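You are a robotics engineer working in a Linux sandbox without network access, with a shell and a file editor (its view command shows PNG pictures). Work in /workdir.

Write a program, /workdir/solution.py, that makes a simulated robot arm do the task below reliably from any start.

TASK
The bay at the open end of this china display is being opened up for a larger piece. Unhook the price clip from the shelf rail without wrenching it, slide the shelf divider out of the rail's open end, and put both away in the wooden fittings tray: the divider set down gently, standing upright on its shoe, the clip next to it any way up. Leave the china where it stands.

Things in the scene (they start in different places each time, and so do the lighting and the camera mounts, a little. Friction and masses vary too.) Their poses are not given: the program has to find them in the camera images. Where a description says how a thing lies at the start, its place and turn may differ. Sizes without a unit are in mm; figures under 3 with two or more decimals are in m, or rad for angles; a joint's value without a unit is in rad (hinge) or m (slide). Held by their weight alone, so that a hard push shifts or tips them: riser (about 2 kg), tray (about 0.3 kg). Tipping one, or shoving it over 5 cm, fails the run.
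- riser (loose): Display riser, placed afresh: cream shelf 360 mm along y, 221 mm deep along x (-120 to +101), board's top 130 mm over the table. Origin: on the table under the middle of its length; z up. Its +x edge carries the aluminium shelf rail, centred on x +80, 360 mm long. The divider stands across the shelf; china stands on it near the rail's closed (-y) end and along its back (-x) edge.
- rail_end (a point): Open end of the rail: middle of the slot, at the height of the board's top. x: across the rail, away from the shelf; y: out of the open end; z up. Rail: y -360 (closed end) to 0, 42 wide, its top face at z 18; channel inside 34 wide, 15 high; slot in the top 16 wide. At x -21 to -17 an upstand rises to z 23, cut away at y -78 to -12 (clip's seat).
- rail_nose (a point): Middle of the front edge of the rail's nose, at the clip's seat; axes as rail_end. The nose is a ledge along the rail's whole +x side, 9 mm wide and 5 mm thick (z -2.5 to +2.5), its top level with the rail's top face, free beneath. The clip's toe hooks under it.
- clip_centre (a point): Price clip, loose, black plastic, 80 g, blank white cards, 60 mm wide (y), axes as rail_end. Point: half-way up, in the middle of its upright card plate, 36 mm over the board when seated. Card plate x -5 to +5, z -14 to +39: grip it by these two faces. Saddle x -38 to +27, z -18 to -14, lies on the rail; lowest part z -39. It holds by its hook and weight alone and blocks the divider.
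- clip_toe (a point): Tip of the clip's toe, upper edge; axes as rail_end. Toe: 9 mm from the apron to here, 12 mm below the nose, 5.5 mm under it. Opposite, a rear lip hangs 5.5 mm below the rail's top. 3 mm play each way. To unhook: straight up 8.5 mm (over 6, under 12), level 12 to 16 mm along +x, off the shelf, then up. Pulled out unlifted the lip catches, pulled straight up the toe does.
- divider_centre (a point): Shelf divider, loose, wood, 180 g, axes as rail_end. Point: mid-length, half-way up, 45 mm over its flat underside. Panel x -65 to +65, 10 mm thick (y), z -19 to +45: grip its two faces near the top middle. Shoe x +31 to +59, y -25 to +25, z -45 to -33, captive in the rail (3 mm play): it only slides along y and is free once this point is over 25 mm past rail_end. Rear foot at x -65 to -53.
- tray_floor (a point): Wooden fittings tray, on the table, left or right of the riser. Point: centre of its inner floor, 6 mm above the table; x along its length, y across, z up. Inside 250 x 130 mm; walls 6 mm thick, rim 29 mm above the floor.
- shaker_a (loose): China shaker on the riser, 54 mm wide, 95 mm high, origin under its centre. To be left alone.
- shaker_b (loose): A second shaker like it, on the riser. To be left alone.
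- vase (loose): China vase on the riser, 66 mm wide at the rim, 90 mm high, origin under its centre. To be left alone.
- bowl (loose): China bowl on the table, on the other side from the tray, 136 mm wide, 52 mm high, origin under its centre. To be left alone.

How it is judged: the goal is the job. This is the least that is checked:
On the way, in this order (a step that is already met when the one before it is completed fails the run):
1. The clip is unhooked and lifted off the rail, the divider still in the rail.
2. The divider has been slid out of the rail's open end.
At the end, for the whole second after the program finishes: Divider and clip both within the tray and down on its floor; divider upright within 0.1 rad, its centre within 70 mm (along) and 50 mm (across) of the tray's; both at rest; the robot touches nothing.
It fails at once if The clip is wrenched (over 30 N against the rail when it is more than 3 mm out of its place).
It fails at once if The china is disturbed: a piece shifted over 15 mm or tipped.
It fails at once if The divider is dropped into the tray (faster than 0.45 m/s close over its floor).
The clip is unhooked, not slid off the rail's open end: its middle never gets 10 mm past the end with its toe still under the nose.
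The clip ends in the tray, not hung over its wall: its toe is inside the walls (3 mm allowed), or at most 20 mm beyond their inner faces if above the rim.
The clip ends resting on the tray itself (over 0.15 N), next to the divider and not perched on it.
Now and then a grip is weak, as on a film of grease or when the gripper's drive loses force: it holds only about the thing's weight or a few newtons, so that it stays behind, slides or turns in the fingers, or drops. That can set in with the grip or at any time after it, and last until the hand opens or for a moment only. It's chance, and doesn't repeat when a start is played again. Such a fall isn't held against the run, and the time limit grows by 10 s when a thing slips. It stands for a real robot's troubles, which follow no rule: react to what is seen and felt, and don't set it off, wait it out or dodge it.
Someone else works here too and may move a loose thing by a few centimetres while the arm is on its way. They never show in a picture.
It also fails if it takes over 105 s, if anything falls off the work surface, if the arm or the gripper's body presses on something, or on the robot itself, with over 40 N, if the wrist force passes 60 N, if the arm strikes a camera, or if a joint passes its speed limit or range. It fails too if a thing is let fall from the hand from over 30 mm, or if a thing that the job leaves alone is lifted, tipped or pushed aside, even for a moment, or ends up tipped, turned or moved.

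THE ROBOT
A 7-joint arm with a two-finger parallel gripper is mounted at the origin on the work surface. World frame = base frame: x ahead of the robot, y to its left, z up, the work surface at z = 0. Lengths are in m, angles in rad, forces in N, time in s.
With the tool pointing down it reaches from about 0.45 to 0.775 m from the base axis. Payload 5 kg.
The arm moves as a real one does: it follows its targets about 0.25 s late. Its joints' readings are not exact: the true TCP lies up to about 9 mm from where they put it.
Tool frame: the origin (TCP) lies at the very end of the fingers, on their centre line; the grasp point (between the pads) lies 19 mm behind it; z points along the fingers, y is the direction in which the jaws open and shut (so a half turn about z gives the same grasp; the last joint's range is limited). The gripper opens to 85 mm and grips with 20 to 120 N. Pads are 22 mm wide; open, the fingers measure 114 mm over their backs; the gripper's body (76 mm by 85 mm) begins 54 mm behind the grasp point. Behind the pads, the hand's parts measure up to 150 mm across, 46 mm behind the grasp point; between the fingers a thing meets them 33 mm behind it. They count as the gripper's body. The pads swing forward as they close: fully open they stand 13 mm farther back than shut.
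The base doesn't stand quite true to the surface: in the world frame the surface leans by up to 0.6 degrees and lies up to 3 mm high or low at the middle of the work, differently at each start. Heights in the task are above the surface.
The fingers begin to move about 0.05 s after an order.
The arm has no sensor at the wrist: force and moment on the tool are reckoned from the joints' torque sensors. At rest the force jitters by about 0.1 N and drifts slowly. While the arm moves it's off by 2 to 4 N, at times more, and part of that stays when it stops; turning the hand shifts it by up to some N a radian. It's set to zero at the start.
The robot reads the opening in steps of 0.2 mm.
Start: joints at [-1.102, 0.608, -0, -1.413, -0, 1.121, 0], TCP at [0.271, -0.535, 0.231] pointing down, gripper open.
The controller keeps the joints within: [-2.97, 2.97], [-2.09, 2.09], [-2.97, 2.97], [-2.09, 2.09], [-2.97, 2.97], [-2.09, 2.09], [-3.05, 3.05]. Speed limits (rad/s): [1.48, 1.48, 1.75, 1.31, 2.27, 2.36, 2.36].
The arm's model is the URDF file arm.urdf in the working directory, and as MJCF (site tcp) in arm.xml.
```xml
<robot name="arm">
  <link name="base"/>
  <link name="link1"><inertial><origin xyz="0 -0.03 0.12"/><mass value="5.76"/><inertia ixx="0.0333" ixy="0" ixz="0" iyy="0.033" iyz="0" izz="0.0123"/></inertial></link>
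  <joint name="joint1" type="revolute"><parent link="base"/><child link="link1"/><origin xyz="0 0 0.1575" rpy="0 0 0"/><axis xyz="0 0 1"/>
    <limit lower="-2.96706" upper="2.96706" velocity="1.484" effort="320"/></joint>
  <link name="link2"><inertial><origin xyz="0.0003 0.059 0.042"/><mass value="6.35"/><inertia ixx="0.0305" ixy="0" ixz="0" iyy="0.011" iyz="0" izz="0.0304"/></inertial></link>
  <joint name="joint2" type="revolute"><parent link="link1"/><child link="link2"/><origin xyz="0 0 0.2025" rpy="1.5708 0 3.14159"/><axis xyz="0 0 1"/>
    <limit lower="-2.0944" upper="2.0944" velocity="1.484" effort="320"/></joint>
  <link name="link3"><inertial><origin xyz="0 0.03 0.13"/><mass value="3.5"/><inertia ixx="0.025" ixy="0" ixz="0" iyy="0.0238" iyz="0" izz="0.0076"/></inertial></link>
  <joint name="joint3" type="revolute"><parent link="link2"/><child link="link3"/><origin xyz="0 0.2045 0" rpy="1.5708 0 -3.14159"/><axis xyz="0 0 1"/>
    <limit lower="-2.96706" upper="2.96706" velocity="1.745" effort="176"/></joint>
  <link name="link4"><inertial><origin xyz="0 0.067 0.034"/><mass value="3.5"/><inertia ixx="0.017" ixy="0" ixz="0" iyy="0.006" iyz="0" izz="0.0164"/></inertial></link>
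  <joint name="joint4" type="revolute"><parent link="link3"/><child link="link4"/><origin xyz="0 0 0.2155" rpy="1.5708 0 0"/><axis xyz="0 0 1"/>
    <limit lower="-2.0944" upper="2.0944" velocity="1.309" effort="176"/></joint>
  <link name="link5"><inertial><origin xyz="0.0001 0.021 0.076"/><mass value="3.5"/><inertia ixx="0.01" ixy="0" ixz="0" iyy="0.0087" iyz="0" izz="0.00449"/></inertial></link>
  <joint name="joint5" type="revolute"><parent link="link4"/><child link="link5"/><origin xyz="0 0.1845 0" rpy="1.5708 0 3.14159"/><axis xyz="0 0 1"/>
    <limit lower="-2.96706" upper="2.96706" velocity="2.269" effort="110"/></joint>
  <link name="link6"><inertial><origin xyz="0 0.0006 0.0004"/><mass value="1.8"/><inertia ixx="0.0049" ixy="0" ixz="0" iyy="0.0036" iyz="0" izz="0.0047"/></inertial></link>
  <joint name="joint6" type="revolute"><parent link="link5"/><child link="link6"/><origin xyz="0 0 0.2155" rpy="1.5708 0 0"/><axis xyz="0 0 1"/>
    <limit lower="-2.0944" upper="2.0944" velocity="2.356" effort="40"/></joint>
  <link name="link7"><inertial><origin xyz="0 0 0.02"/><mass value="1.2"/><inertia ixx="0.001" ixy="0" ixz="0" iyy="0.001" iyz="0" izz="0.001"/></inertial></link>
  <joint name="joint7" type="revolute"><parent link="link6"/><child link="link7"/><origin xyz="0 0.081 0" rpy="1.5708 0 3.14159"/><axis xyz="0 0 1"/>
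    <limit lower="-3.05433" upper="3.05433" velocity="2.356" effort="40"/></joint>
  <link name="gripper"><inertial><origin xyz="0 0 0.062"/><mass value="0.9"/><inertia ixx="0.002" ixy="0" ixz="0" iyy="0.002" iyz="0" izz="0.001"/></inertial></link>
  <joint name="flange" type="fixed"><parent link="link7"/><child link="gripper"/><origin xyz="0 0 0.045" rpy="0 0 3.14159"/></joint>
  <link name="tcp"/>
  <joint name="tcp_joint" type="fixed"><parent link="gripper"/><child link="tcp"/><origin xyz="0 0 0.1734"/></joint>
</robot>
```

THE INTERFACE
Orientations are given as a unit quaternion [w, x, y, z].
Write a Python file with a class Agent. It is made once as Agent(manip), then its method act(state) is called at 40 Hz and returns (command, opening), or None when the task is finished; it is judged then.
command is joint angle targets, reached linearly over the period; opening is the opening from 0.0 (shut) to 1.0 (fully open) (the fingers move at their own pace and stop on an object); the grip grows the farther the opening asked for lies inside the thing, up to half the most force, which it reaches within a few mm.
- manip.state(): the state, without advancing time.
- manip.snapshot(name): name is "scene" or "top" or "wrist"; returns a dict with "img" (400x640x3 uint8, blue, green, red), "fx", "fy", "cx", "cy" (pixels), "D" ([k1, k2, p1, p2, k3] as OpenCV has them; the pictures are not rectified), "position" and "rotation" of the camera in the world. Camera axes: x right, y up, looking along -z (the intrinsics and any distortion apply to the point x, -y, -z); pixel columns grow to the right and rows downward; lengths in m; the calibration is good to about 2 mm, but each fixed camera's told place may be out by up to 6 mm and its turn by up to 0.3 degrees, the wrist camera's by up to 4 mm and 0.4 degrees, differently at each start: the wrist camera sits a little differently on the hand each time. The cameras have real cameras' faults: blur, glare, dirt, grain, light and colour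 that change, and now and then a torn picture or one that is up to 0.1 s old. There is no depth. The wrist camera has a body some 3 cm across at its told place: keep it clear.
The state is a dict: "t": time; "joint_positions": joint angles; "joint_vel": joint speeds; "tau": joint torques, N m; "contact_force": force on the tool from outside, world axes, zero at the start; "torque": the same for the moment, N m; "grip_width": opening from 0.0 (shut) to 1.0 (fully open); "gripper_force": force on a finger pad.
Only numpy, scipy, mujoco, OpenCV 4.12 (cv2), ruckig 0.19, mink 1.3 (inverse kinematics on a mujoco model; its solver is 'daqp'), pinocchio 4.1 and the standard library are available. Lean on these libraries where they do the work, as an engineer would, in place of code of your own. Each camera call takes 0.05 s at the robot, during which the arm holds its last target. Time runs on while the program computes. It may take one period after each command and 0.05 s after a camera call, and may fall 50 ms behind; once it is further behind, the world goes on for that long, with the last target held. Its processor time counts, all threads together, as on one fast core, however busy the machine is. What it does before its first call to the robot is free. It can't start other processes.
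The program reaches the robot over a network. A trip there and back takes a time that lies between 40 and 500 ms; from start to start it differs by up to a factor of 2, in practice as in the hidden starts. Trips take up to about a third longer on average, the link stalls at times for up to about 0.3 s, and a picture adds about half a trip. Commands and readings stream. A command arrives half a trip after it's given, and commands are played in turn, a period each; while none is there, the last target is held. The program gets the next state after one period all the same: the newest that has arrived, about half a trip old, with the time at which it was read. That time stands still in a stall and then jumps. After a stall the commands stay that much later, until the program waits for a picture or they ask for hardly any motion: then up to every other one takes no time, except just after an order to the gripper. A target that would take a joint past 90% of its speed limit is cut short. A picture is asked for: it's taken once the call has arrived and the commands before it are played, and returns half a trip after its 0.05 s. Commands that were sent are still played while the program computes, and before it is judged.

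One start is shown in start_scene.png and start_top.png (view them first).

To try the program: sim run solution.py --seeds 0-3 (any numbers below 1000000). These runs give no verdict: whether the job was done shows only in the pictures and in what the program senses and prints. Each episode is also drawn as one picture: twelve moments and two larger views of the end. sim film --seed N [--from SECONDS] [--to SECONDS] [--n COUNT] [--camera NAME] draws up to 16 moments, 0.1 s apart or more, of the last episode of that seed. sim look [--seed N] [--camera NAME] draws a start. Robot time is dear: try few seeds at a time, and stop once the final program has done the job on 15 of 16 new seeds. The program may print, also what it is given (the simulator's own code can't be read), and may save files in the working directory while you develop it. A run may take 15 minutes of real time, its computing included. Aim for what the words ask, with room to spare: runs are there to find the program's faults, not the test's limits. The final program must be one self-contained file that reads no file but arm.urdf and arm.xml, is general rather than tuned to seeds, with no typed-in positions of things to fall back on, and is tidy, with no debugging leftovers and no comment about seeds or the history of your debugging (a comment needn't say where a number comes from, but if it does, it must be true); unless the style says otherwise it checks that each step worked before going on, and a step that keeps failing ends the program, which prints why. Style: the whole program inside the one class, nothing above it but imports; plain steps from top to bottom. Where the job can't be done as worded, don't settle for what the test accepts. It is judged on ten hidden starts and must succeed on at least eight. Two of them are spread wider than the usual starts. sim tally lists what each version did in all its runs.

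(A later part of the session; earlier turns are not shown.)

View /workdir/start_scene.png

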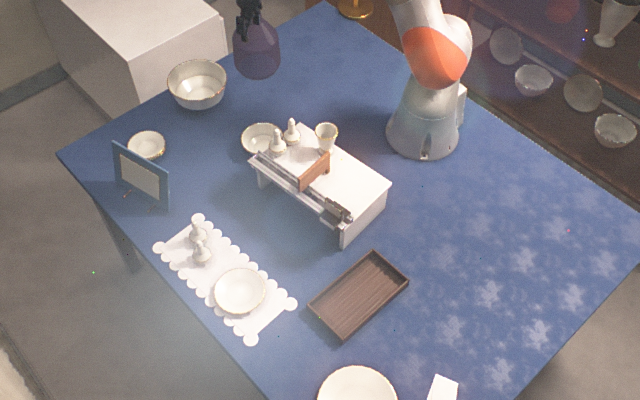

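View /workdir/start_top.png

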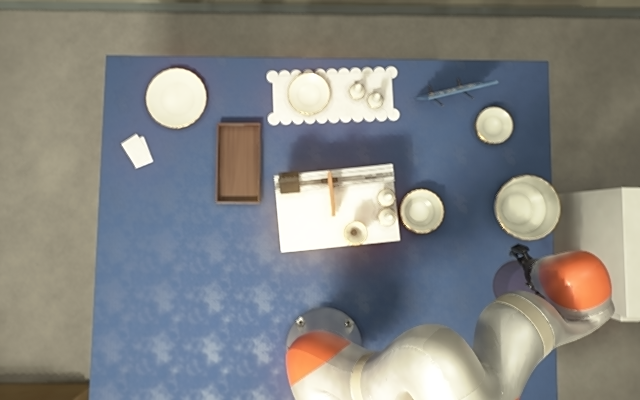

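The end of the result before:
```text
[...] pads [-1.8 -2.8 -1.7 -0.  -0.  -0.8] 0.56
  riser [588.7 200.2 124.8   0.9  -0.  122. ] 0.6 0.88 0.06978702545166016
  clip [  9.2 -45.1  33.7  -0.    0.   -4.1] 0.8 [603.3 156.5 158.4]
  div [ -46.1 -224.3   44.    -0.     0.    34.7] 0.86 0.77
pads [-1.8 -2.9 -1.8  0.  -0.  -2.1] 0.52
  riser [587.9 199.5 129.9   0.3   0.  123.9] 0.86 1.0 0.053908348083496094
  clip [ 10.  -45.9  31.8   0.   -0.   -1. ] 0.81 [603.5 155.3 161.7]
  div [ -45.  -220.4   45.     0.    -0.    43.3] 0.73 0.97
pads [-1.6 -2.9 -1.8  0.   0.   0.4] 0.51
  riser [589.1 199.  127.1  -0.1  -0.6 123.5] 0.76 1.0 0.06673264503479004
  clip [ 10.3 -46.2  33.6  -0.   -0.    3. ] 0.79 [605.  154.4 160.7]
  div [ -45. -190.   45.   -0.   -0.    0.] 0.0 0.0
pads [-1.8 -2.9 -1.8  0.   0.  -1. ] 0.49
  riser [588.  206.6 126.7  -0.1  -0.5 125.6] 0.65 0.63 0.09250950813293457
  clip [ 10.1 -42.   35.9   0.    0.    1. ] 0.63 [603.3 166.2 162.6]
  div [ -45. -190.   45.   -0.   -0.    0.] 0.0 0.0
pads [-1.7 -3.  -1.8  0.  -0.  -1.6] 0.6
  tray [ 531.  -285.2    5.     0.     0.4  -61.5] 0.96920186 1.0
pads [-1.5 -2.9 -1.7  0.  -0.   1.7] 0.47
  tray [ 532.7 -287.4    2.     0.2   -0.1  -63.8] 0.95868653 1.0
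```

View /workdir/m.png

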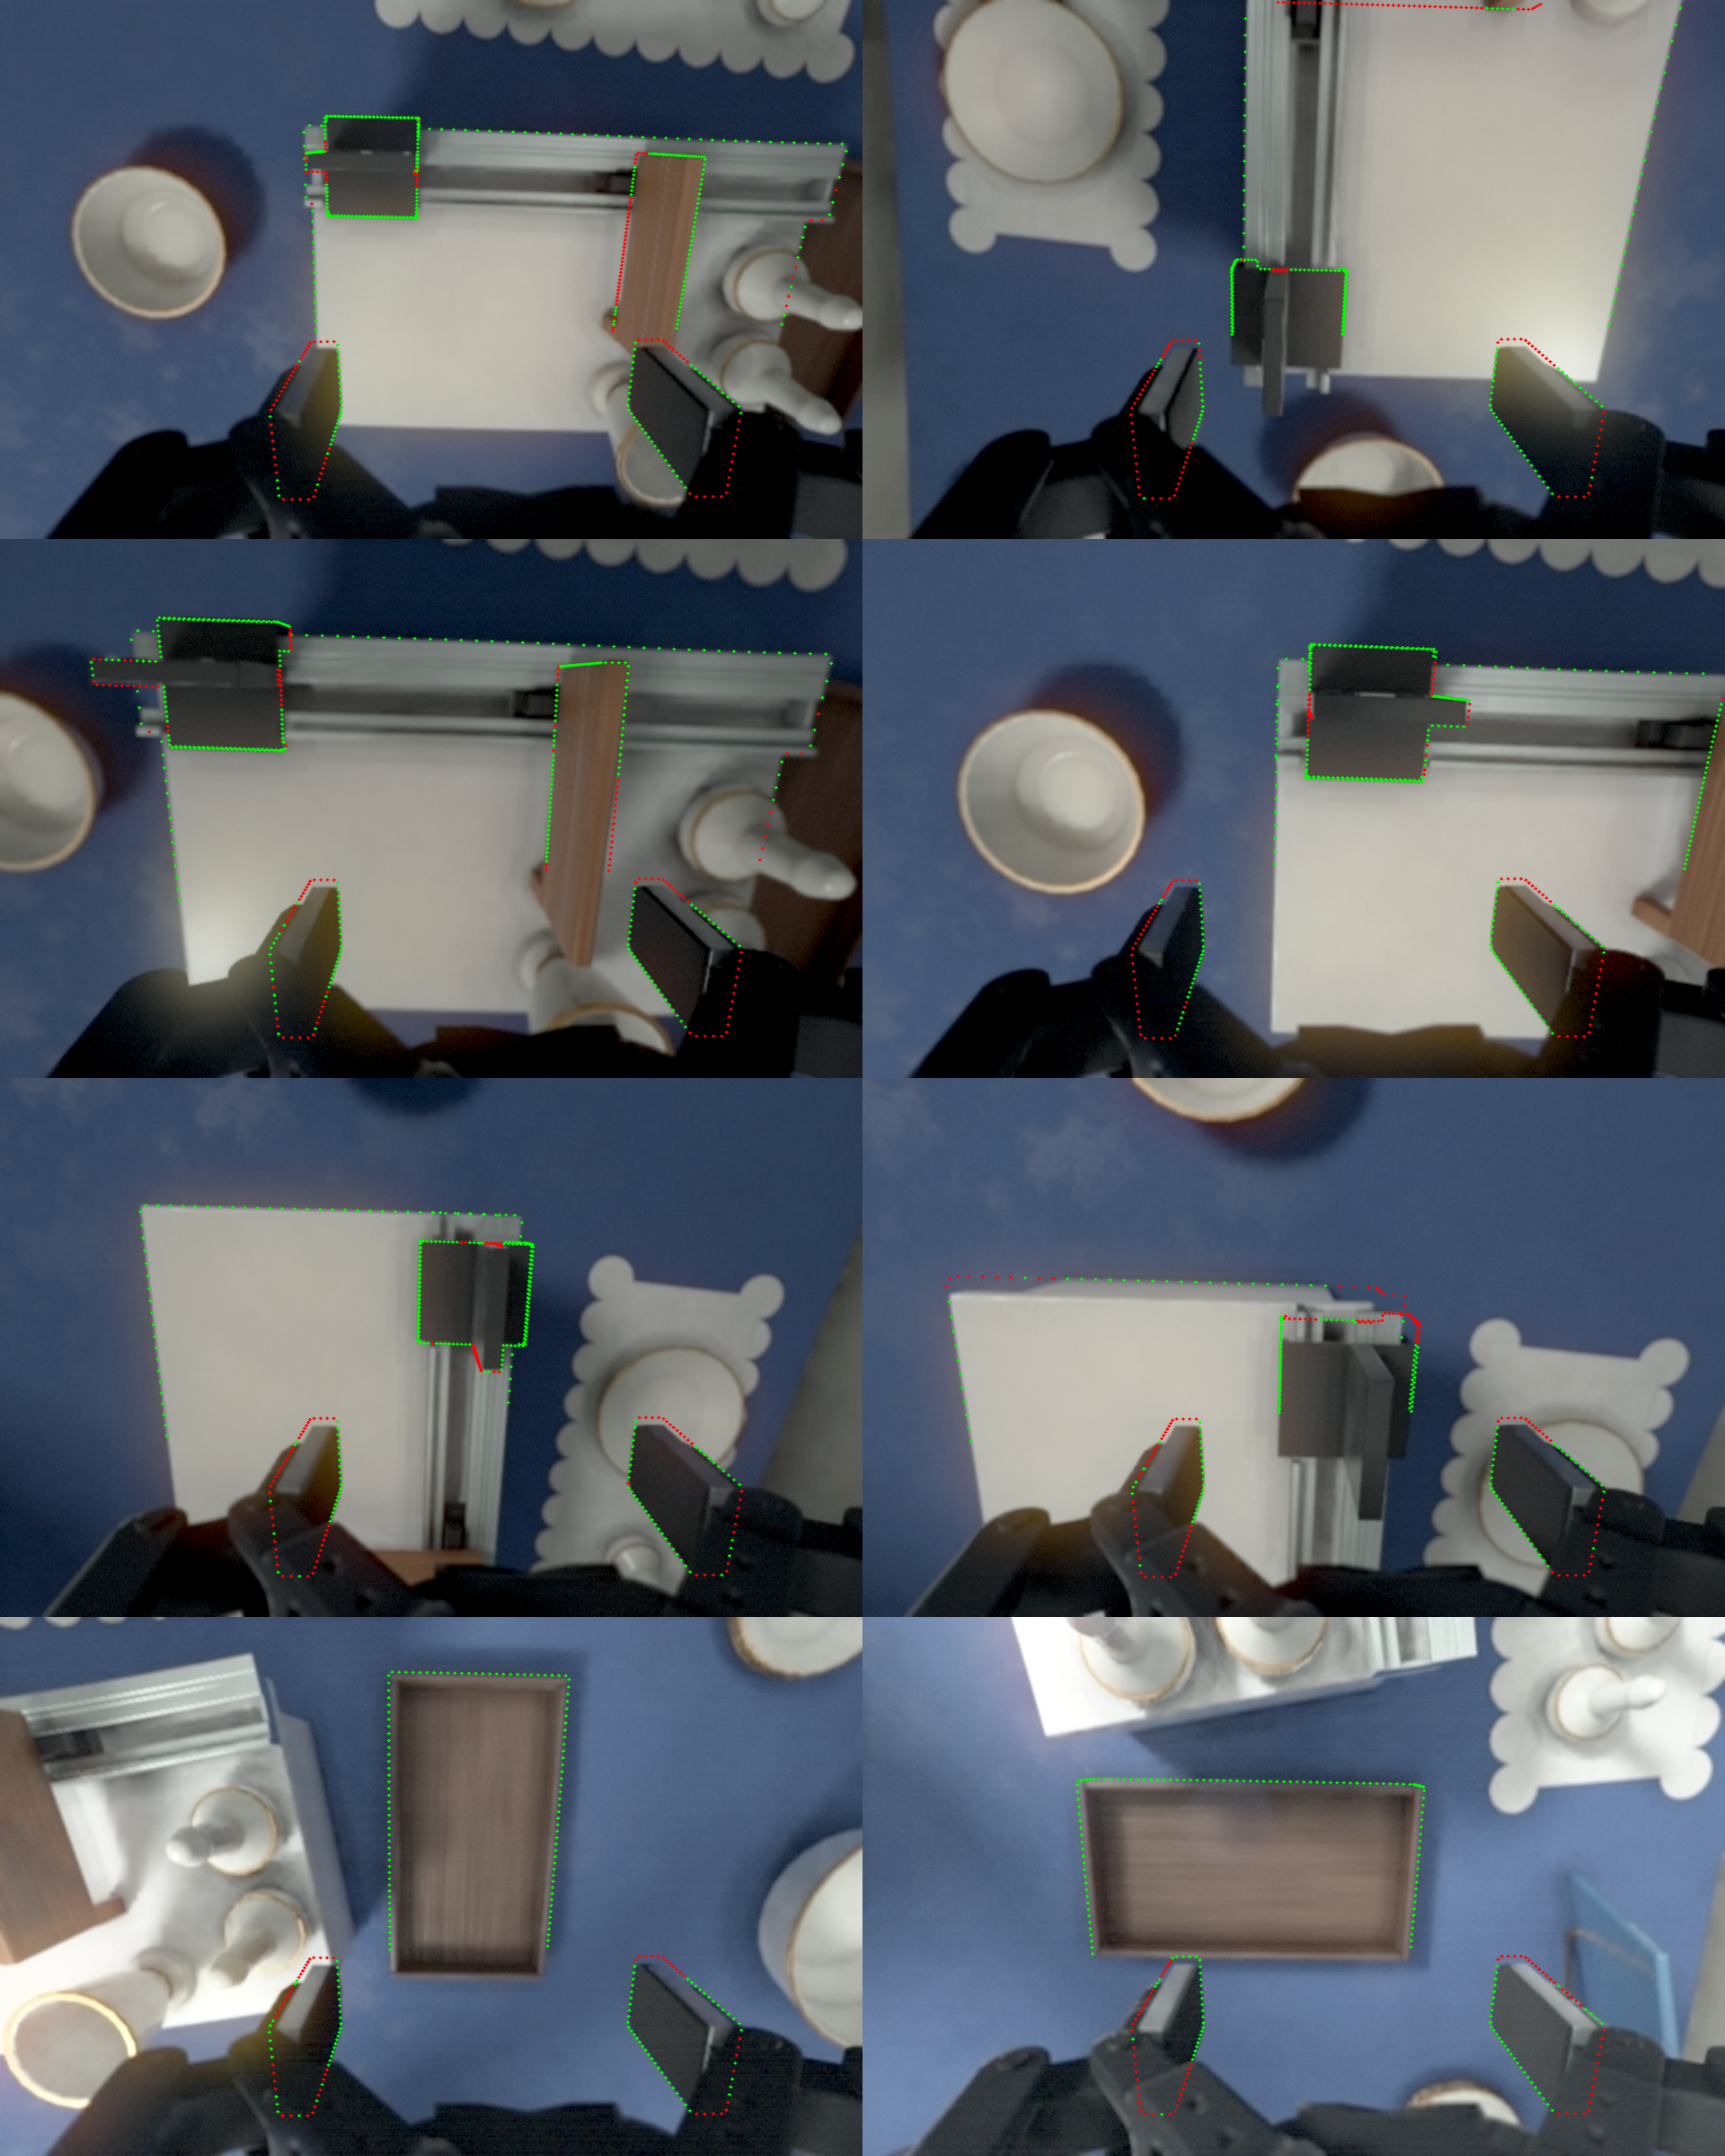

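```bash
cd /workdir; cat > solution.py <<'E'
import itertools

import cv2
import mink
import mujoco
import numpy as np
from ruckig import InputParameter, Ruckig, Trajectory
from scipy.optimize import least_squares
from scipy.spatial.transform import Rotation


class Agent:
    """Puts the price clip and the shelf divider away in the fittings tray.

    The steps are generators that yield one command a period. Poses of things are 4x4 matrices;
    the hand always points down, so its target is (x, y, z, yaw). Lengths are in m.
    """

    PERIOD = 0.025
    TRIES = 4

    # Shapes as boxes (x from, x to, y from, y to, z from, z to). The riser's origin is rail_end.
    RISER = np.array([[-200, 21, -360, 0, -12, 0], [-21, 21, -360, 0, 0, 18], [21, 30, -360, 0, 13, 18]]) / 1000
    CLIP = np.array([[-5, 5, -30, 30, -14, 39], [-38, 27, -30, 30, -18, -14], [23, 27, -30, 30, -39, -18],
                     [14, 23, -30, 30, -39, -35], [-38, -34.5, -30, 30, -23.5, -18]]) / 1000
    PANEL = np.array([[-65, 65, -5, 5, -19, 45]]) / 1000
    DIVIDER = np.vstack([PANEL, np.array([[31, 59, -25, 25, -45, -33], [-65, -53, -15, 15, -45, -35]]) / 1000])
    TRAY = np.array([[-131, 131, -71, 71, -6, 29]]) / 1000
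    OPEN_PADS = np.array([[-10, 10, 42.5, 50, -36, -13], [-10, 10, -50, -42.5, -36, -13]]) / 1000

    CLIP_SEAT = np.array([0.0105, -0.045, 0.036])  # clip_centre from rail_end
    DIVIDER_X, DIVIDER_Z = -0.045, 0.045           # divider_centre from rail_end
    BOARD_HEIGHT = 0.130
    OVER_CHINA = 0.160                             # TCP over the board at which a held thing clears the china

    def __init__(self, manip):
        cv2.setNumThreads(1)
        self.manip = manip
        model = mujoco.MjModel.from_xml_path("arm.xml")
        self.arm = mink.Configuration(model)
        self.read_arm = mink.Configuration(model)
        self.tcp_task = mink.FrameTask("tcp", "site", position_cost=1.0, orientation_cost=0.5)
        self.elbow_task = mink.PostureTask(model, cost=[0, 0, 0.02, 0, 0, 0, 0])
        self.elbow_task.set_target(np.zeros(model.nq))
        self.opening = 1.0
        self.held = None                # the held thing's pose in the tool frame
        self.camera_fix = np.eye(4)     # corrects the wrist camera's told pose, in the tool frame
        self.steps = self.job()

    def act(self, state):
        self.state = state
        try:
            return next(self.steps, None)
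        except RuntimeError as why:
            print(f"Stopped at {state['t']:.1f} s: {why}")
            return None

    def say(self, text):
        print(f"{self.state['t']:5.1f} s: {text}")

    # ---------------------------------------------------------------- the job

    def job(self):
        self.start_up()
        self.find_riser_and_tray()
        yield from self.move(self.target + [0, 0, 0.12, 0], self.hand_at(self.rail, 0, -0.07, 0.17, -np.pi / 2))
        yield from self.calibrate_wrist_camera()

        ok = yield from self.unhook_clip()
        if not ok: raise RuntimeError('unhook')
        yield from self.put_in_tray(self.CLIP, "black", -0.068, -np.pi / 2, 1.0)
        yield from self.picture()

        ok = yield from self.slide_divider_out()
        if not ok: raise RuntimeError('slide')
        yield from self.put_in_tray(self.DIVIDER, "wood", 0.042, 0, 0.5)
        yield from self.picture()

    def start_up(self):
        self.arm.update(np.array(self.state["joint_positions"]))
        hand = self.read_hand()
        self.target = np.r_[hand[:3, 3], self.yaw(hand)]
        self.mount = np.linalg.inv(hand) @ self.camera_pose(self.manip.snapshot("wrist"))

    def find_riser_and_tray(self):
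        """Rough places from the top camera: a bright rectangle and a brown one."""
        for _ in range(self.TRIES):
            asked = self.manip.state()["t"]
            view = self.manip.snapshot("top")
            self.trip = (self.manip.state()["t"] - asked - 0.05) / 1.5
            view["from_world"] = np.linalg.inv(self.camera_pose(view))
            blue, green, red = cv2.split(cv2.GaussianBlur(view["img"], (0, 0), 0.8).astype(np.float32))
            cloth, white = np.percentile(red, [25, 97])
            bright = np.clip((red - cloth) / (white - cloth), 0, 1)
            brown = np.clip(10 * (red - blue) / (red + green + blue + 30) + 0.3, 0, 1) * (green < 0.75 * white)
            riser, riser_score = self.find_rectangle(view, bright, self.BOARD_HEIGHT, (0.225, 0.360), 0.8)
            tray, tray_score = self.find_rectangle(view, brown, 0.035, (0.262, 0.142), np.pi / 2)
            if min(riser_score, tray_score) > 0.8:
                self.rail = riser @ self.frame(0.087, 0.180)
                self.tray = tray @ self.frame(z=-0.029)
                return
        raise RuntimeError("the top camera does not show both the riser and the tray")

    def calibrate_wrist_camera(self):
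        """Find how the camera sits on the hand from where it sees the open fingertips."""
        for _ in range(self.TRIES):
            view = yield from self.picture()
            view["shown"][:] = 1
            pads = view["hand"]
            grid = np.arange(-0.006, 0.0061, 0.001)
            pads, _ = self.search(view, self.OPEN_PADS, "black", pads, 0.001, x=grid, y=grid, z=grid[2:-2:2])
            pads, match = self.fit(view, self.OPEN_PADS, "black", pads, (0.002, 0.002, 0.002, 0, 0, 0.003), 4)
            if match > 0.4:
                self.camera_fix = np.linalg.inv(pads) @ view["hand"]
                return
        raise RuntimeError("the wrist camera does not show the fingertips")

    def unhook_clip(self):
        """Grip the clip by its card plate and take it up, out and up. True if it is in the hand."""
        self.opening = 1.0
        yield from self.hover_over_rail(lambda: self.hand_at(self.rail, 0.0105, -0.045, 0.11, -np.pi / 2))
        clip = self.rail @ self.frame(*self.CLIP_SEAT)
        for _ in range(self.TRIES):
            yield from self.move(self.hand_at(clip, 0, 0, -0.002, -np.pi / 2), speed=0.15)
            view = yield from self.picture()
            clip, match = self.fit(view, self.CLIP, "black", clip, (0.004, 0.004, 0.002, 0, 0, 0.01), 12)
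            if match > 0.5:
                break
        yield from self.move(np.r_[clip[:2, 3], self.target[2:]], speed=0.05)
        yield from self.hold(0.3)
        if not (yield from self.grip(0.010)):
            return False
        self.held = np.linalg.inv(self.tool(self.target)) @ clip
        yield from self.slip(self.CLIP, "black", 0)

        out = np.r_[self.rail[:2, 0], 0, 0]
        if not (yield from self.move(self.target + [0, 0, 0.009, 0], speed=0.015, limit=8)):
            return False
        yield from self.slip(self.CLIP, "black", 0)
        if not (yield from self.move(self.target + 0.014 * out, speed=0.012, limit=8)):
            return False
        yield from self.move(self.target + [0, 0, 0.03, 0], speed=0.04, limit=8)
        yield from self.slip(self.CLIP, "black", 0)
        return True

    def slide_divider_out(self):
        """Grip the divider and slide it out of the rail's open end. True if it is in the hand."""
        self.opening = 0.5
        yield from self.travel(self.hand_at(self.rail, self.DIVIDER_X, -0.17, 0.17, 0))
        view = yield from self.hover_over_rail(lambda: self.hand_at(self.rail, self.DIVIDER_X, -0.17, 0.17, 0))
        divider = self.rail @ self.frame(self.DIVIDER_X, -0.18, self.DIVIDER_Z)
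        divider, _ = self.search(view, self.PANEL, "warm", divider, 0.003, y=np.arange(-0.16, 0.18, 0.003))
        divider, match = self.fit(view, self.PANEL, "wood", divider, (0.002, 0.005, 0.001, 0, 0, 0.02))
        yield from self.move(self.hand_at(divider, 0.004, 0, 0.07, 0), self.hand_at(divider, 0.004, 0, 0.006, 0), speed=0.15)
        view = yield from self.picture()
        divider, match = self.fit(view, self.PANEL, "wood", divider, (0.002, 0.005, 0.002, 0, 0, 0.02))
        if not (yield from self.grip(0.010)):
            return False
        self.held = np.linalg.inv(self.tool(self.target)) @ divider
        yield from self.slip(self.PANEL, "wood", 1)
        yield from self.move(self.target + [0, 0, 0.0015, 0], speed=0.02)
        yield from self.probe()
        left = 0.045 - (np.linalg.inv(self.rail) @ divider)[1, 3]
        ok = yield from self.move(self.target + left * np.r_[self.rail[:2, 1], 0, 0], speed=0.05, limit=12)
        yield from self.slip(self.PANEL, "wood", 1)
        return ok

    def probe(self):
        yield from ()

    def put_in_tray(self, shape, colour, along, turn, opening):
        yield from self.travel(self.hand_at(self.tray, along, 0, 0.22, turn))
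        for height in (0.11, 0.075):
            view = yield from self.picture()
            self.hide(view, shape, view["hand"] @ self.held)
            self.locate_tray(view)
            yield from self.move(self.hand_at(self.tray, along, 0, height, turn), speed=0.25)
        yield from self.slip(shape[:1] if colour == "wood" else shape, colour, int(colour == "wood"))
        clearance = self.corners(shape, self.tool(self.target) @ self.held)[:, 2].min() - self.tray[2, 3]
        yield from self.move(self.target - [0, 0, clearance - 0.008, 0], speed=0.08)
        yield from self.hold(0.4)
        felt = not (yield from self.move(self.target - [0, 0, 0.016, 0], speed=0.005, limit=4))
        yield from self.hold(0.5)
        self.say(f"touch {felt} {self.corners(shape, self.tool(self.target) @ self.held)[:, 2].min() - self.tray[2, 3]:.4f}")
        yield from self.let_go(opening)
        yield from self.move(self.target + [0, 0, 0.15, 0])

    # ---------------------------------------------------------------- looking

    def hover_over_rail(self, place):
        """Locate the riser and go to place(), which depends on it, until the two agree."""
        for _ in range(2 * self.TRIES):
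            view = yield from self.picture()
            grid = np.arange(-0.06, 0.061, 0.006)
            rail, _ = self.search(view, self.RISER, "warm", self.rail, 0.005, x=grid, y=grid, rz=np.arange(-0.15, 0.16, 0.03))
            self.hide(view, self.CLIP, rail @ self.frame(*self.CLIP_SEAT))
            rail, match = self.fit(view, self.RISER, "light", rail, (0.01, 0.01, 0.003, 0, 0, 0.05))
            if match > 0.6:
                self.rail = rail
                if np.linalg.norm((place() - self.target) * [1, 1, 1, 0.2]) < 0.015:
                    return view
                yield from self.move(place())
        raise RuntimeError("the wrist camera does not find the riser")

    def locate_tray(self, view):
        grid = np.arange(-0.06, 0.061, 0.006)
        tray, _ = self.search(view, self.TRAY, "warm", self.tray, 0.005, x=grid, y=grid, rz=np.arange(-0.24, 0.25, 0.04))
        tray, match = self.fit(view, self.TRAY, "warm", tray, (0.01, 0.01, 0.003, 0, 0, 0.05))
        if match > 0.6:
            self.tray = tray
        return match > 0.6

    def slip(self, shape, colour, jaw_axis):
        view = yield from self.picture()
        sigma = (0.001, 0.005, 0.005, 0.05, 0, 0.005) if jaw_axis == 0 else (0.005, 0.001, 0.005, 0, 0.05, 0.01)
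        pose, match = self.fit(view, shape, colour, view["hand"] @ self.held, sigma)
        change = np.linalg.inv(view["hand"] @ self.held) @ pose
        self.say(f"slip {(change[:3, 3] * 1e3).round(1)} {Rotation.from_matrix(change[:3, :3]).as_rotvec().round(3)} {match:.2f}")
        self.held = self.held @ change

    def picture(self):
        """A wrist picture with the arm at rest, with the hand's pose and a mask of what the hand leaves shown."""
        yield from self.hold(0.55)
        for _ in range(3):
            view = self.manip.snapshot("wrist")
            view["hand"] = self.camera_pose(view) @ np.linalg.inv(self.mount)
            if np.linalg.norm(view["hand"][:3, 3] - self.target[:3]) < 0.0015:
                break
            yield from self.hold(0.2)
        view["from_world"] = np.linalg.inv(view["hand"] @ self.camera_fix @ self.mount)
        view["shown"] = np.zeros(view["img"].shape[:2], np.float32)
        view["shown"][3:-3, 3:-3] = 1
        width = self.manip.state()["grip_width"]
        half, tip = 42.5 * width, -13 * width ** 2
        finger = np.array([[-12, 12, half - 1, half + 10, -55, tip + 1], [-17, 17, half - 8, half + 24, -85, tip - 36],
                           [-20, 20, half, 85, -105, tip - 60], [-12, 12, 0, 45, -105, -70]]) / 1000
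        self.hide(view, finger, view["hand"])
        self.hide(view, finger, view["hand"] @ self.frame(rz=np.pi))
        return view

    def hide(self, view, shape, pose):
        for box in shape:
            outline = self.pixels(view, self.corners(box[None], view["from_world"] @ pose))
            hull = cv2.convexHull(outline.round().astype(np.int32))
            cv2.fillConvexPoly(view["shown"], hull, 0)
            cv2.polylines(view["shown"], [hull], True, 0, 5)

    def find_rectangle(self, view, likeness, height, size, max_turn):
        """The level rectangle within reach that is most like the thing inside and least like it just outside."""
        cell = 0.005
        grid = np.arange(-0.65, 0.65, cell)
        u, v = np.meshgrid(grid, grid, indexing="ij")
        plane = np.dstack([u + 0.5, v, np.full_like(u, height)])
        flat = self.sample(likeness.astype(np.float32), self.pixels(view, self.apply(view["from_world"], plane)))
        nx, ny = (round(side / cell / 2) for side in size)
        best, best_score = None, -np.inf
        for yaw in np.arange(-max_turn, max_turn, 0.06):
            turn = cv2.getRotationMatrix2D((len(grid) / 2, len(grid) / 2), -np.degrees(yaw), 1)
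            turned = cv2.warpAffine(flat, turn, flat.shape)
            strips = ((cv2.blur(turned, (2 * ny - 1, 3)), nx, 0), (cv2.blur(turned, (3, 2 * nx - 1)), ny, 1))
            sides = [np.roll(strip, k * (n - 2), axis) - np.roll(strip, k * (n + 2), axis)
                     for strip, n, axis in strips for k in (1, -1)]
            score = cv2.blur(turned, (2 * ny - 1, 2 * nx - 1)) + np.mean(sides, 0) + 0.5 * np.min(sides, 0)
            x, y = 0.5 + u * np.cos(yaw) - v * np.sin(yaw), u * np.sin(yaw) + v * np.cos(yaw)
            score[(x * x + y * y > 0.85 ** 2) | (x < 0.28) | (abs(y) > 0.55)] = -np.inf
            k = score.argmax()
            if score.flat[k] > best_score:
                best, best_score = self.frame(x.flat[k], y.flat[k], height, rz=yaw), score.flat[k]
        return best, best_score

    def search(self, view, shape, colour, pose, gap, **offsets):
        """Try a grid of offsets from pose; return the one whose outline best parts the colour from the rest."""
        points, normals = self.outline(view, shape, pose, 60)
        grid = np.array(list(itertools.product(*(offsets.get(name, [0.0]) for name in ("x", "y", "z", "rx", "ry", "rz")))))
        moves = np.tile(np.eye(4), (len(grid), 1, 1))
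        moves[:, :3, 3] = grid[:, :3]
        moves[:, :3, :3] = Rotation.from_rotvec(grid[:, 3:]).as_matrix()
        inner, outer = (self.pixels(view, self.apply(view["from_world"] @ pose @ moves, points + side * gap * normals))
                        for side in (-1, 1))
        likeness = self.likeness(view, colour)
        step = np.tanh((self.sample(likeness, inner) - self.sample(likeness, outer)) / 0.3)
        score = (step * self.sample(view["shown"], inner) * self.sample(view["shown"], outer)).mean(1)
        return pose @ moves[score.argmax()], score.max()

    def fit(self, view, shape, colour, pose, sigma, reach=10):
        """Pull the shape's outline onto the picture's edges, looking up to reach pixels away.

        sigma is how far each of (x, y, z, rx, ry, rz) may be off, 0 to keep it.
        Returns the pose and the share of the visible outline that then lies on an edge.
        """
        sigma = np.array(sigma, float)
        likeness = self.likeness(view, colour)

        def moved(x):
            offset = sigma.copy()
            offset[sigma > 0] *= x
            return pose @ self.frame(*offset)

        def project(x, points):
            return self.pixels(view, self.apply(view["from_world"] @ moved(x), points))

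        def miss(x):
            return ((project(x, points) - edges) * across).sum(1)

        def residuals(x):
            error, scale = miss(x), max(span / 4, 0.7)
            return np.r_[weight * np.sign(error) * scale * np.sqrt(np.log1p((error / scale) ** 2)), x]

        x = np.zeros(np.count_nonzero(sigma))
        for span in (reach, (reach + 3) / 2, 3, 3):
            points, normals = self.outline(view, shape, moved(x), 160)
            shown = self.sample(view["shown"], project(x, points)[None])[0] > 0.5
            if shown.sum() < 15:
                return pose, 0.0
            points, normals = points[shown], normals[shown]
            eye = np.linalg.inv(view["from_world"] @ moved(x))[:3, 3]
            at = project(x, points)
            along = project(x, points + 1e-3 * np.cross(normals, points - eye)) - at
            along /= np.linalg.norm(along, axis=1, keepdims=True)
            across = along[:, ::-1] * [1, -1]
            across *= np.sign(((project(x, points + 1e-4 * normals) - at) * across).sum(1, keepdims=True))
            steps = np.arange(-span - 1, span + 1.1, 0.25)
            profile = np.mean([self.sample(likeness, (at + k * along)[:, None] + steps[:, None] * across[:, None])
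                               for k in (-2, 0, 2)], 0)
            drop, steps = profile[:, :-8] - profile[:, 8:], steps[4:-4]
            best = (drop * np.exp(-0.25 * (steps / span) ** 2)).argmax(1)
            edges = at + steps[best, None] * across
            weight = np.clip(drop[np.arange(len(best)), best] / 0.08, 0, 1) * (abs(steps[best]) < span)
            x = least_squares(residuals, x, method="lm", xtol=1e-3, max_nfev=40).x
        return moved(x), np.mean((abs(miss(x)) < 1.5) & (weight > 0.4))

    def outline(self, view, shape, pose, count):
        """Points on the shape's silhouette and the outward directions there, in the shape's own frame."""
        eye = np.linalg.inv(view["from_world"] @ pose)[:3, 3]
        spacing = 2 * np.ptp(self.corners(shape, np.eye(4)), axis=0).sum() / count
        points, normals = [], []
        for box in shape.reshape(-1, 3, 2):
            facing = np.c_[eye < box[:, 0], eye > box[:, 1]]
            for k, i, j in itertools.product(range(3), (0, 1), (0, 1)):
                a, b = (k + 1) % 3, (k + 2) % 3
                if facing[a, i] != facing[b, j]:
                    n = max(1, round((box[k, 1] - box[k, 0]) / spacing))
                    edge, normal = np.empty((n, 3)), np.zeros(3)
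                    edge[:, k] = box[k, 0] + (np.arange(n) + 0.5) / n * (box[k, 1] - box[k, 0])
                    edge[:, a], edge[:, b] = box[a, i], box[b, j]
                    normal[a], normal[b] = box[b, j] - eye[b], eye[a] - box[a, i]
                    normal *= np.sign(normal @ (edge[0] - box.mean(1))) / np.linalg.norm(normal)
                    points.append(edge)
                    normals.append(np.tile(normal, (n, 1)))
        points, normals = np.vstack(points), np.vstack(normals)
        rays = points + 0.0015 * normals - eye + 1e-12
        low, high = (shape[:, None, 0::2] - eye) / rays, (shape[:, None, 1::2] - eye) / rays
        free = (np.minimum(low, high).max(2) > np.maximum(low, high).min(2)).all(0)
        return points[free], normals[free]

    @staticmethod
    def likeness(view, colour):
        """An image that is higher on things of this colour than on what lies around them."""
        if "logs" not in view:
            view["logs"] = cv2.split(np.log(cv2.GaussianBlur(view["img"].astype(np.float32), (0, 0), 1.0) + 15))
        blue, _, red = view["logs"]
        return {"light": red, "black": -np.maximum(red, blue), "warm": red - blue, "wood": red - 2 * blue}[colour]

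    @staticmethod
    def sample(image, at):
        return cv2.remap(image, at.astype(np.float32), None, cv2.INTER_LINEAR, borderMode=cv2.BORDER_REPLICATE)

    @staticmethod
    def pixels(view, points):
        """Pixels of points given in OpenCV's camera axes. The lenses' distortion is radial."""
        xy = points[..., :2] / np.maximum(points[..., 2:], 0.01)
        r2 = np.minimum(xy[..., :1] ** 2 + xy[..., 1:] ** 2, 2)
        return xy * (1 + r2 * (view["D"][0] + r2 * view["D"][1])) * [view["fx"], view["fy"]] + [view["cx"], view["cy"]]

    @staticmethod
    def camera_pose(view):
        pose = np.eye(4)
        pose[:3, :3] = Rotation.from_quat(view["rotation"], scalar_first=True).as_matrix() * [1, -1, -1]
        pose[:3, 3] = view["position"]
        return pose

    # ---------------------------------------------------------------- moving

    def grip(self, thickness):
        """Shut the jaws. True if they stop on something about this thick."""
        self.opening = 0.0
        start = self.state["t"]
        yield from self.hold(0.5)
        while self.state["gripper_force"] < 30 and self.state["t"] < start + 1.5 + self.trip:
            yield self.command()
        yield from self.hold(0.15)
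        return abs(0.085 * self.state["grip_width"] - thickness) < 0.004

    def let_go(self, opening):
        for self.opening in np.linspace(self.state["grip_width"], opening, 24):
            yield self.command()
        self.held = None
        yield from self.hold(0.2)

    def travel(self, goal):
        """Go to goal above the china; with a thing in hand, pass in front of the china rather than over it."""
        height = self.rail[2, 3] + self.OVER_CHINA
        way = [np.r_[self.target[:2], max(height, self.target[2]), self.target[3]]]
        way.append(np.r_[goal[:2], max(height, goal[2]), goal[3]])
        return (yield from self.move(*way, goal))

    def move(self, *goals, speed=0.4, limit=None):
        """Go through the goals in straight lines, rounding the corners.

        With a limit, stop where the force has changed by that much, and return False.
        """
        start, legs, begin = self.target.copy(), [], 0.0
        for step in np.diff([start, *goals], axis=0):
            length = max(np.linalg.norm(step[:3]), abs(step[3]) * speed / 1.4, 1e-6)
            wish, profile = InputParameter(1), Trajectory(1)
            wish.target_position = [1.0]
            wish.max_velocity, wish.max_acceleration, wish.max_jerk = [speed / length], [1.0 / length], [6.0 / length]
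            Ruckig(1).calculate(wish, profile)
            legs.append((begin, profile, step))
            begin += max(profile.duration - 0.3, profile.duration / 2)
        end = max(begin + profile.duration for begin, profile, _ in legs)
        force = np.array(self.state["contact_force"])
        for t in np.arange(self.PERIOD, end + self.PERIOD, self.PERIOD):
            self.target = start + sum(step * profile.at_time(np.clip(t - begin, 0, profile.duration))[0][0]
                                      for begin, profile, step in legs)
            yield self.command()
            if limit and np.linalg.norm(self.state["contact_force"] - force) > limit:
                self.target[:3] = self.read_hand()[:3, 3]
                return False
        return True

    def hold(self, seconds):
        for _ in range(round(seconds / self.PERIOD)):
            yield self.command()

    def command(self):
        self.tcp_task.set_target(mink.SE3.from_matrix(self.tool(self.target)))
        for _ in range(2):
            change = mink.solve_ik(self.arm, [self.tcp_task, self.elbow_task], 1.0, "daqp", damping=1e-6)
            self.arm.integrate_inplace(change, 1.0)
        return self.arm.q.copy(), float(self.opening)

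    def read_hand(self):
        self.read_arm.update(np.array(self.state["joint_positions"]))
        return self.read_arm.get_transform_frame_to_world("tcp", "site").as_matrix()

    # ---------------------------------------------------------------- geometry

    def hand_at(self, pose, x, y, z, turn):
        """The hand target at a point of a thing's frame, turned by turn from the thing's x axis."""
        return np.r_[(pose @ [x, y, z, 1])[:3], self.yaw(pose) + turn]

    def tool(self, target):
        return self.frame(*target[:3], rz=target[3]) @ np.diag([1.0, -1, -1, 1])

    def corners(self, shape, pose):
        return self.apply(pose, np.array([c for box in shape for c in itertools.product(*box.reshape(3, 2))]))

    @staticmethod
    def frame(x=0.0, y=0.0, z=0.0, rx=0.0, ry=0.0, rz=0.0):
        pose = np.eye(4)
        pose[:3, :3] = cv2.Rodrigues(np.array([rx, ry, rz], float))[0]
        pose[:3, 3] = x, y, z
        return pose

    @staticmethod
    def apply(pose, points):
        return points @ np.swapaxes(pose[..., :3, :3], -1, -2) + pose[..., None, :3, 3]

    @staticmethod
    def yaw(pose):
        return np.arctan2(pose[1, 0], pose[0, 0])
E
cat > dev/shim.py <<'E'

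import pickle, time, sys
Plain = Agent
class Agent(Plain):
    def __init__(s, manip):
        super().__init__(manip); s.log=[]; s.views=[]; s.fixed=[]
        snap=manip.snapshot
        class M:
            state=staticmethod(manip.state)
            @staticmethod
            def snapshot(n):
                v=snap(n); v['name']=n; v['t']=manip.state()['t']; v['fits']=[]; s.views.append(v); return v
        s.manip=M
    def fit(s, view, shape, colour, pose, sigma, *a, **k):
        p,m=super().fit(view,shape,colour,pose,sigma,*a,**k)
        name=[n for n in dir(Plain) if getattr(Plain,n) is shape]
        view['fits'].append((name[0] if name else '?',shape,colour,pose,sigma,p,m)); return p,m
    def act(s, st):
        try: r=super().act(st)
        except Exception:
            import traceback; print(traceback.format_exc()); r=None
        s.log.append((st,s.target.copy(),s.opening))
        if r is None or st['t']>getattr(s,'dumpat',102):
            s.dumpat=999
            for v in s.views: v.pop('logs',None)
            top=[v for v in s.views if v['name']=='top'][0]
            f=f'data/r_{time.time():.0f}_{top["position"][0]*1e4:.0f}.pkl'; print('file',f,'trip',round(s.trip,2))
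            pickle.dump((s.log,s.views),open(f,'wb'))
        return r
E
cat > dev/probe.py <<'E'
    def probe(s):
        for d in (np.r_[s.rail[:2,0],0,0], -np.r_[s.rail[:2,0],0,0], np.array([0,0,1.,0]), np.array([0,0,-1.,0])):
            home=s.target.copy(); yield from s.hold(0.4)
            yield from s.move(home+0.007*d,speed=0.003,limit=6)
            yield from s.move(home,speed=0.02)
        yield from s.hold(0.4)
E
cat > dev/show.py <<'E'
import sys,pickle,cv2,numpy as np; sys.path.insert(0,'.')
from solution import Agent
from scipy.spatial.transform import Rotation
np.set_printoptions(precision=1,suppress=True,linewidth=200)
s=Agent(None)
def six(T): return np.r_[T[:3,3]*1e3,Rotation.from_matrix(T[:3,:3]).as_rotvec()*1e3]
def draw(v):
    I=(255*(v['img']/255.)**0.7).astype(np.uint8)
    if 'shown' in v:
        cv2.drawContours(I,cv2.findContours((v['shown']>0).astype(np.uint8),cv2.RETR_LIST,1)[0],-1,(120,0,120),1)
    for n,shape,col,p0,sig,p,m in v['fits'][-3:]:
        P,N=s.outline(v,shape,p,110)
        for u in s.pixels(v,s.apply(v['from_world']@p,P)): cv2.circle(I,tuple(int(a) for a in np.clip(u*8,-1e5,1e5)),7,(0,255,0) if m>.5 else (0,0,255),-1,cv2.LINE_AA,3)
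    cv2.putText(I,f"{v['t']:.1f} "+' '.join(f"{f[0]}:{f[-1]:.2f}" for f in v['fits'][-3:]),(5,15),0,.5,(0,255,255),1)
    return I
def sheet(I,f='m.png'):
    I=I+[np.zeros_like(I[0])]*(-len(I)%3); cv2.imwrite(f,np.vstack([np.hstack(I[i:i+3]) for i in range(0,len(I),3)]))
if __name__=='__main__':
    log,views=pickle.load(open(sys.argv[1],'rb'))
    a,b=(float(sys.argv[2]),float(sys.argv[3])) if len(sys.argv)>2 else (0,999)
    V=[v for v in views if 'hand' in v and a<=v['t']<=b]
    for v in V:
        for n,shape,col,p0,sig,p,m in v['fits']: print(f"{v['t']:.1f}",n,six(p),'d',six(np.linalg.inv(p0)@p),round(m,2))
    sheet([draw(v) for v in V][:18])
E
cat > dev/force.py <<'E'
import sys,pickle,numpy as np; sys.path.insert(0,'.')
from solution import Agent
np.set_printoptions(precision=1,suppress=True,linewidth=200)
s=Agent(None); log,_=pickle.load(open(sys.argv[1],'rb')); a,b,k=float(sys.argv[2]),float(sys.argv[3]),int(sys.argv[4])
for st,t,o in [l for l in log if a<=l[0]['t']<=b][::k]:
    s.state=st; print(f"{st['t']:.2f}",t[:3]*1e3,s.read_hand()[:3,3]*1e3,st['contact_force'],f"o{o:.2f} w{st['grip_width']*85:.1f} g{st['gripper_force']:.0f}")
E
cat solution.py dev/shim.py dev/probe.py > dev/run.py; sim run dev/run.py --seeds 0
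```

```text
seed 0: ran (68.58 s, 1.54 s of it while the program computed)
  peaks (forces smoothed over 0.04 s; joint_speed as a share of its limit): {'wrist_N': 36.06, 'joint_speed': 0.51}
  printed:
     10.7 s: slip [-0.4  0.4 -0.4] [-0.014 -0.     0.004] 0.70
     12.1 s: slip [ 0.1  0.2 -0.1] [-0.009  0.     0.002] 0.72
     15.1 s: slip [ 0.1 -0.5  0.4] [ 0.017 -0.    -0.003] 0.80
     21.9 s: slip [-0.2  0.1 -5.5] [0.041 0.    0.   ] 0.41
     26.5 s: touch True -0.0050
     35.0 s: slip [-0.1  0.3 -0. ] [-0.     0.012 -0.007] 0.77
     53.1 s: slip [ 1.6 -2.3 -5.9] [-0.     0.065 -0.014] 0.89
     60.0 s: slip [-0.  -0.1  0.9] [-0.    -0.005 -0.001] 0.00
     64.6 s: touch False -0.0080
    file data/r_1799217906_4144.pkl trip 0.11
seed 0 drawn, picture: /workdir/pics/film_5_0.png
1 run
```

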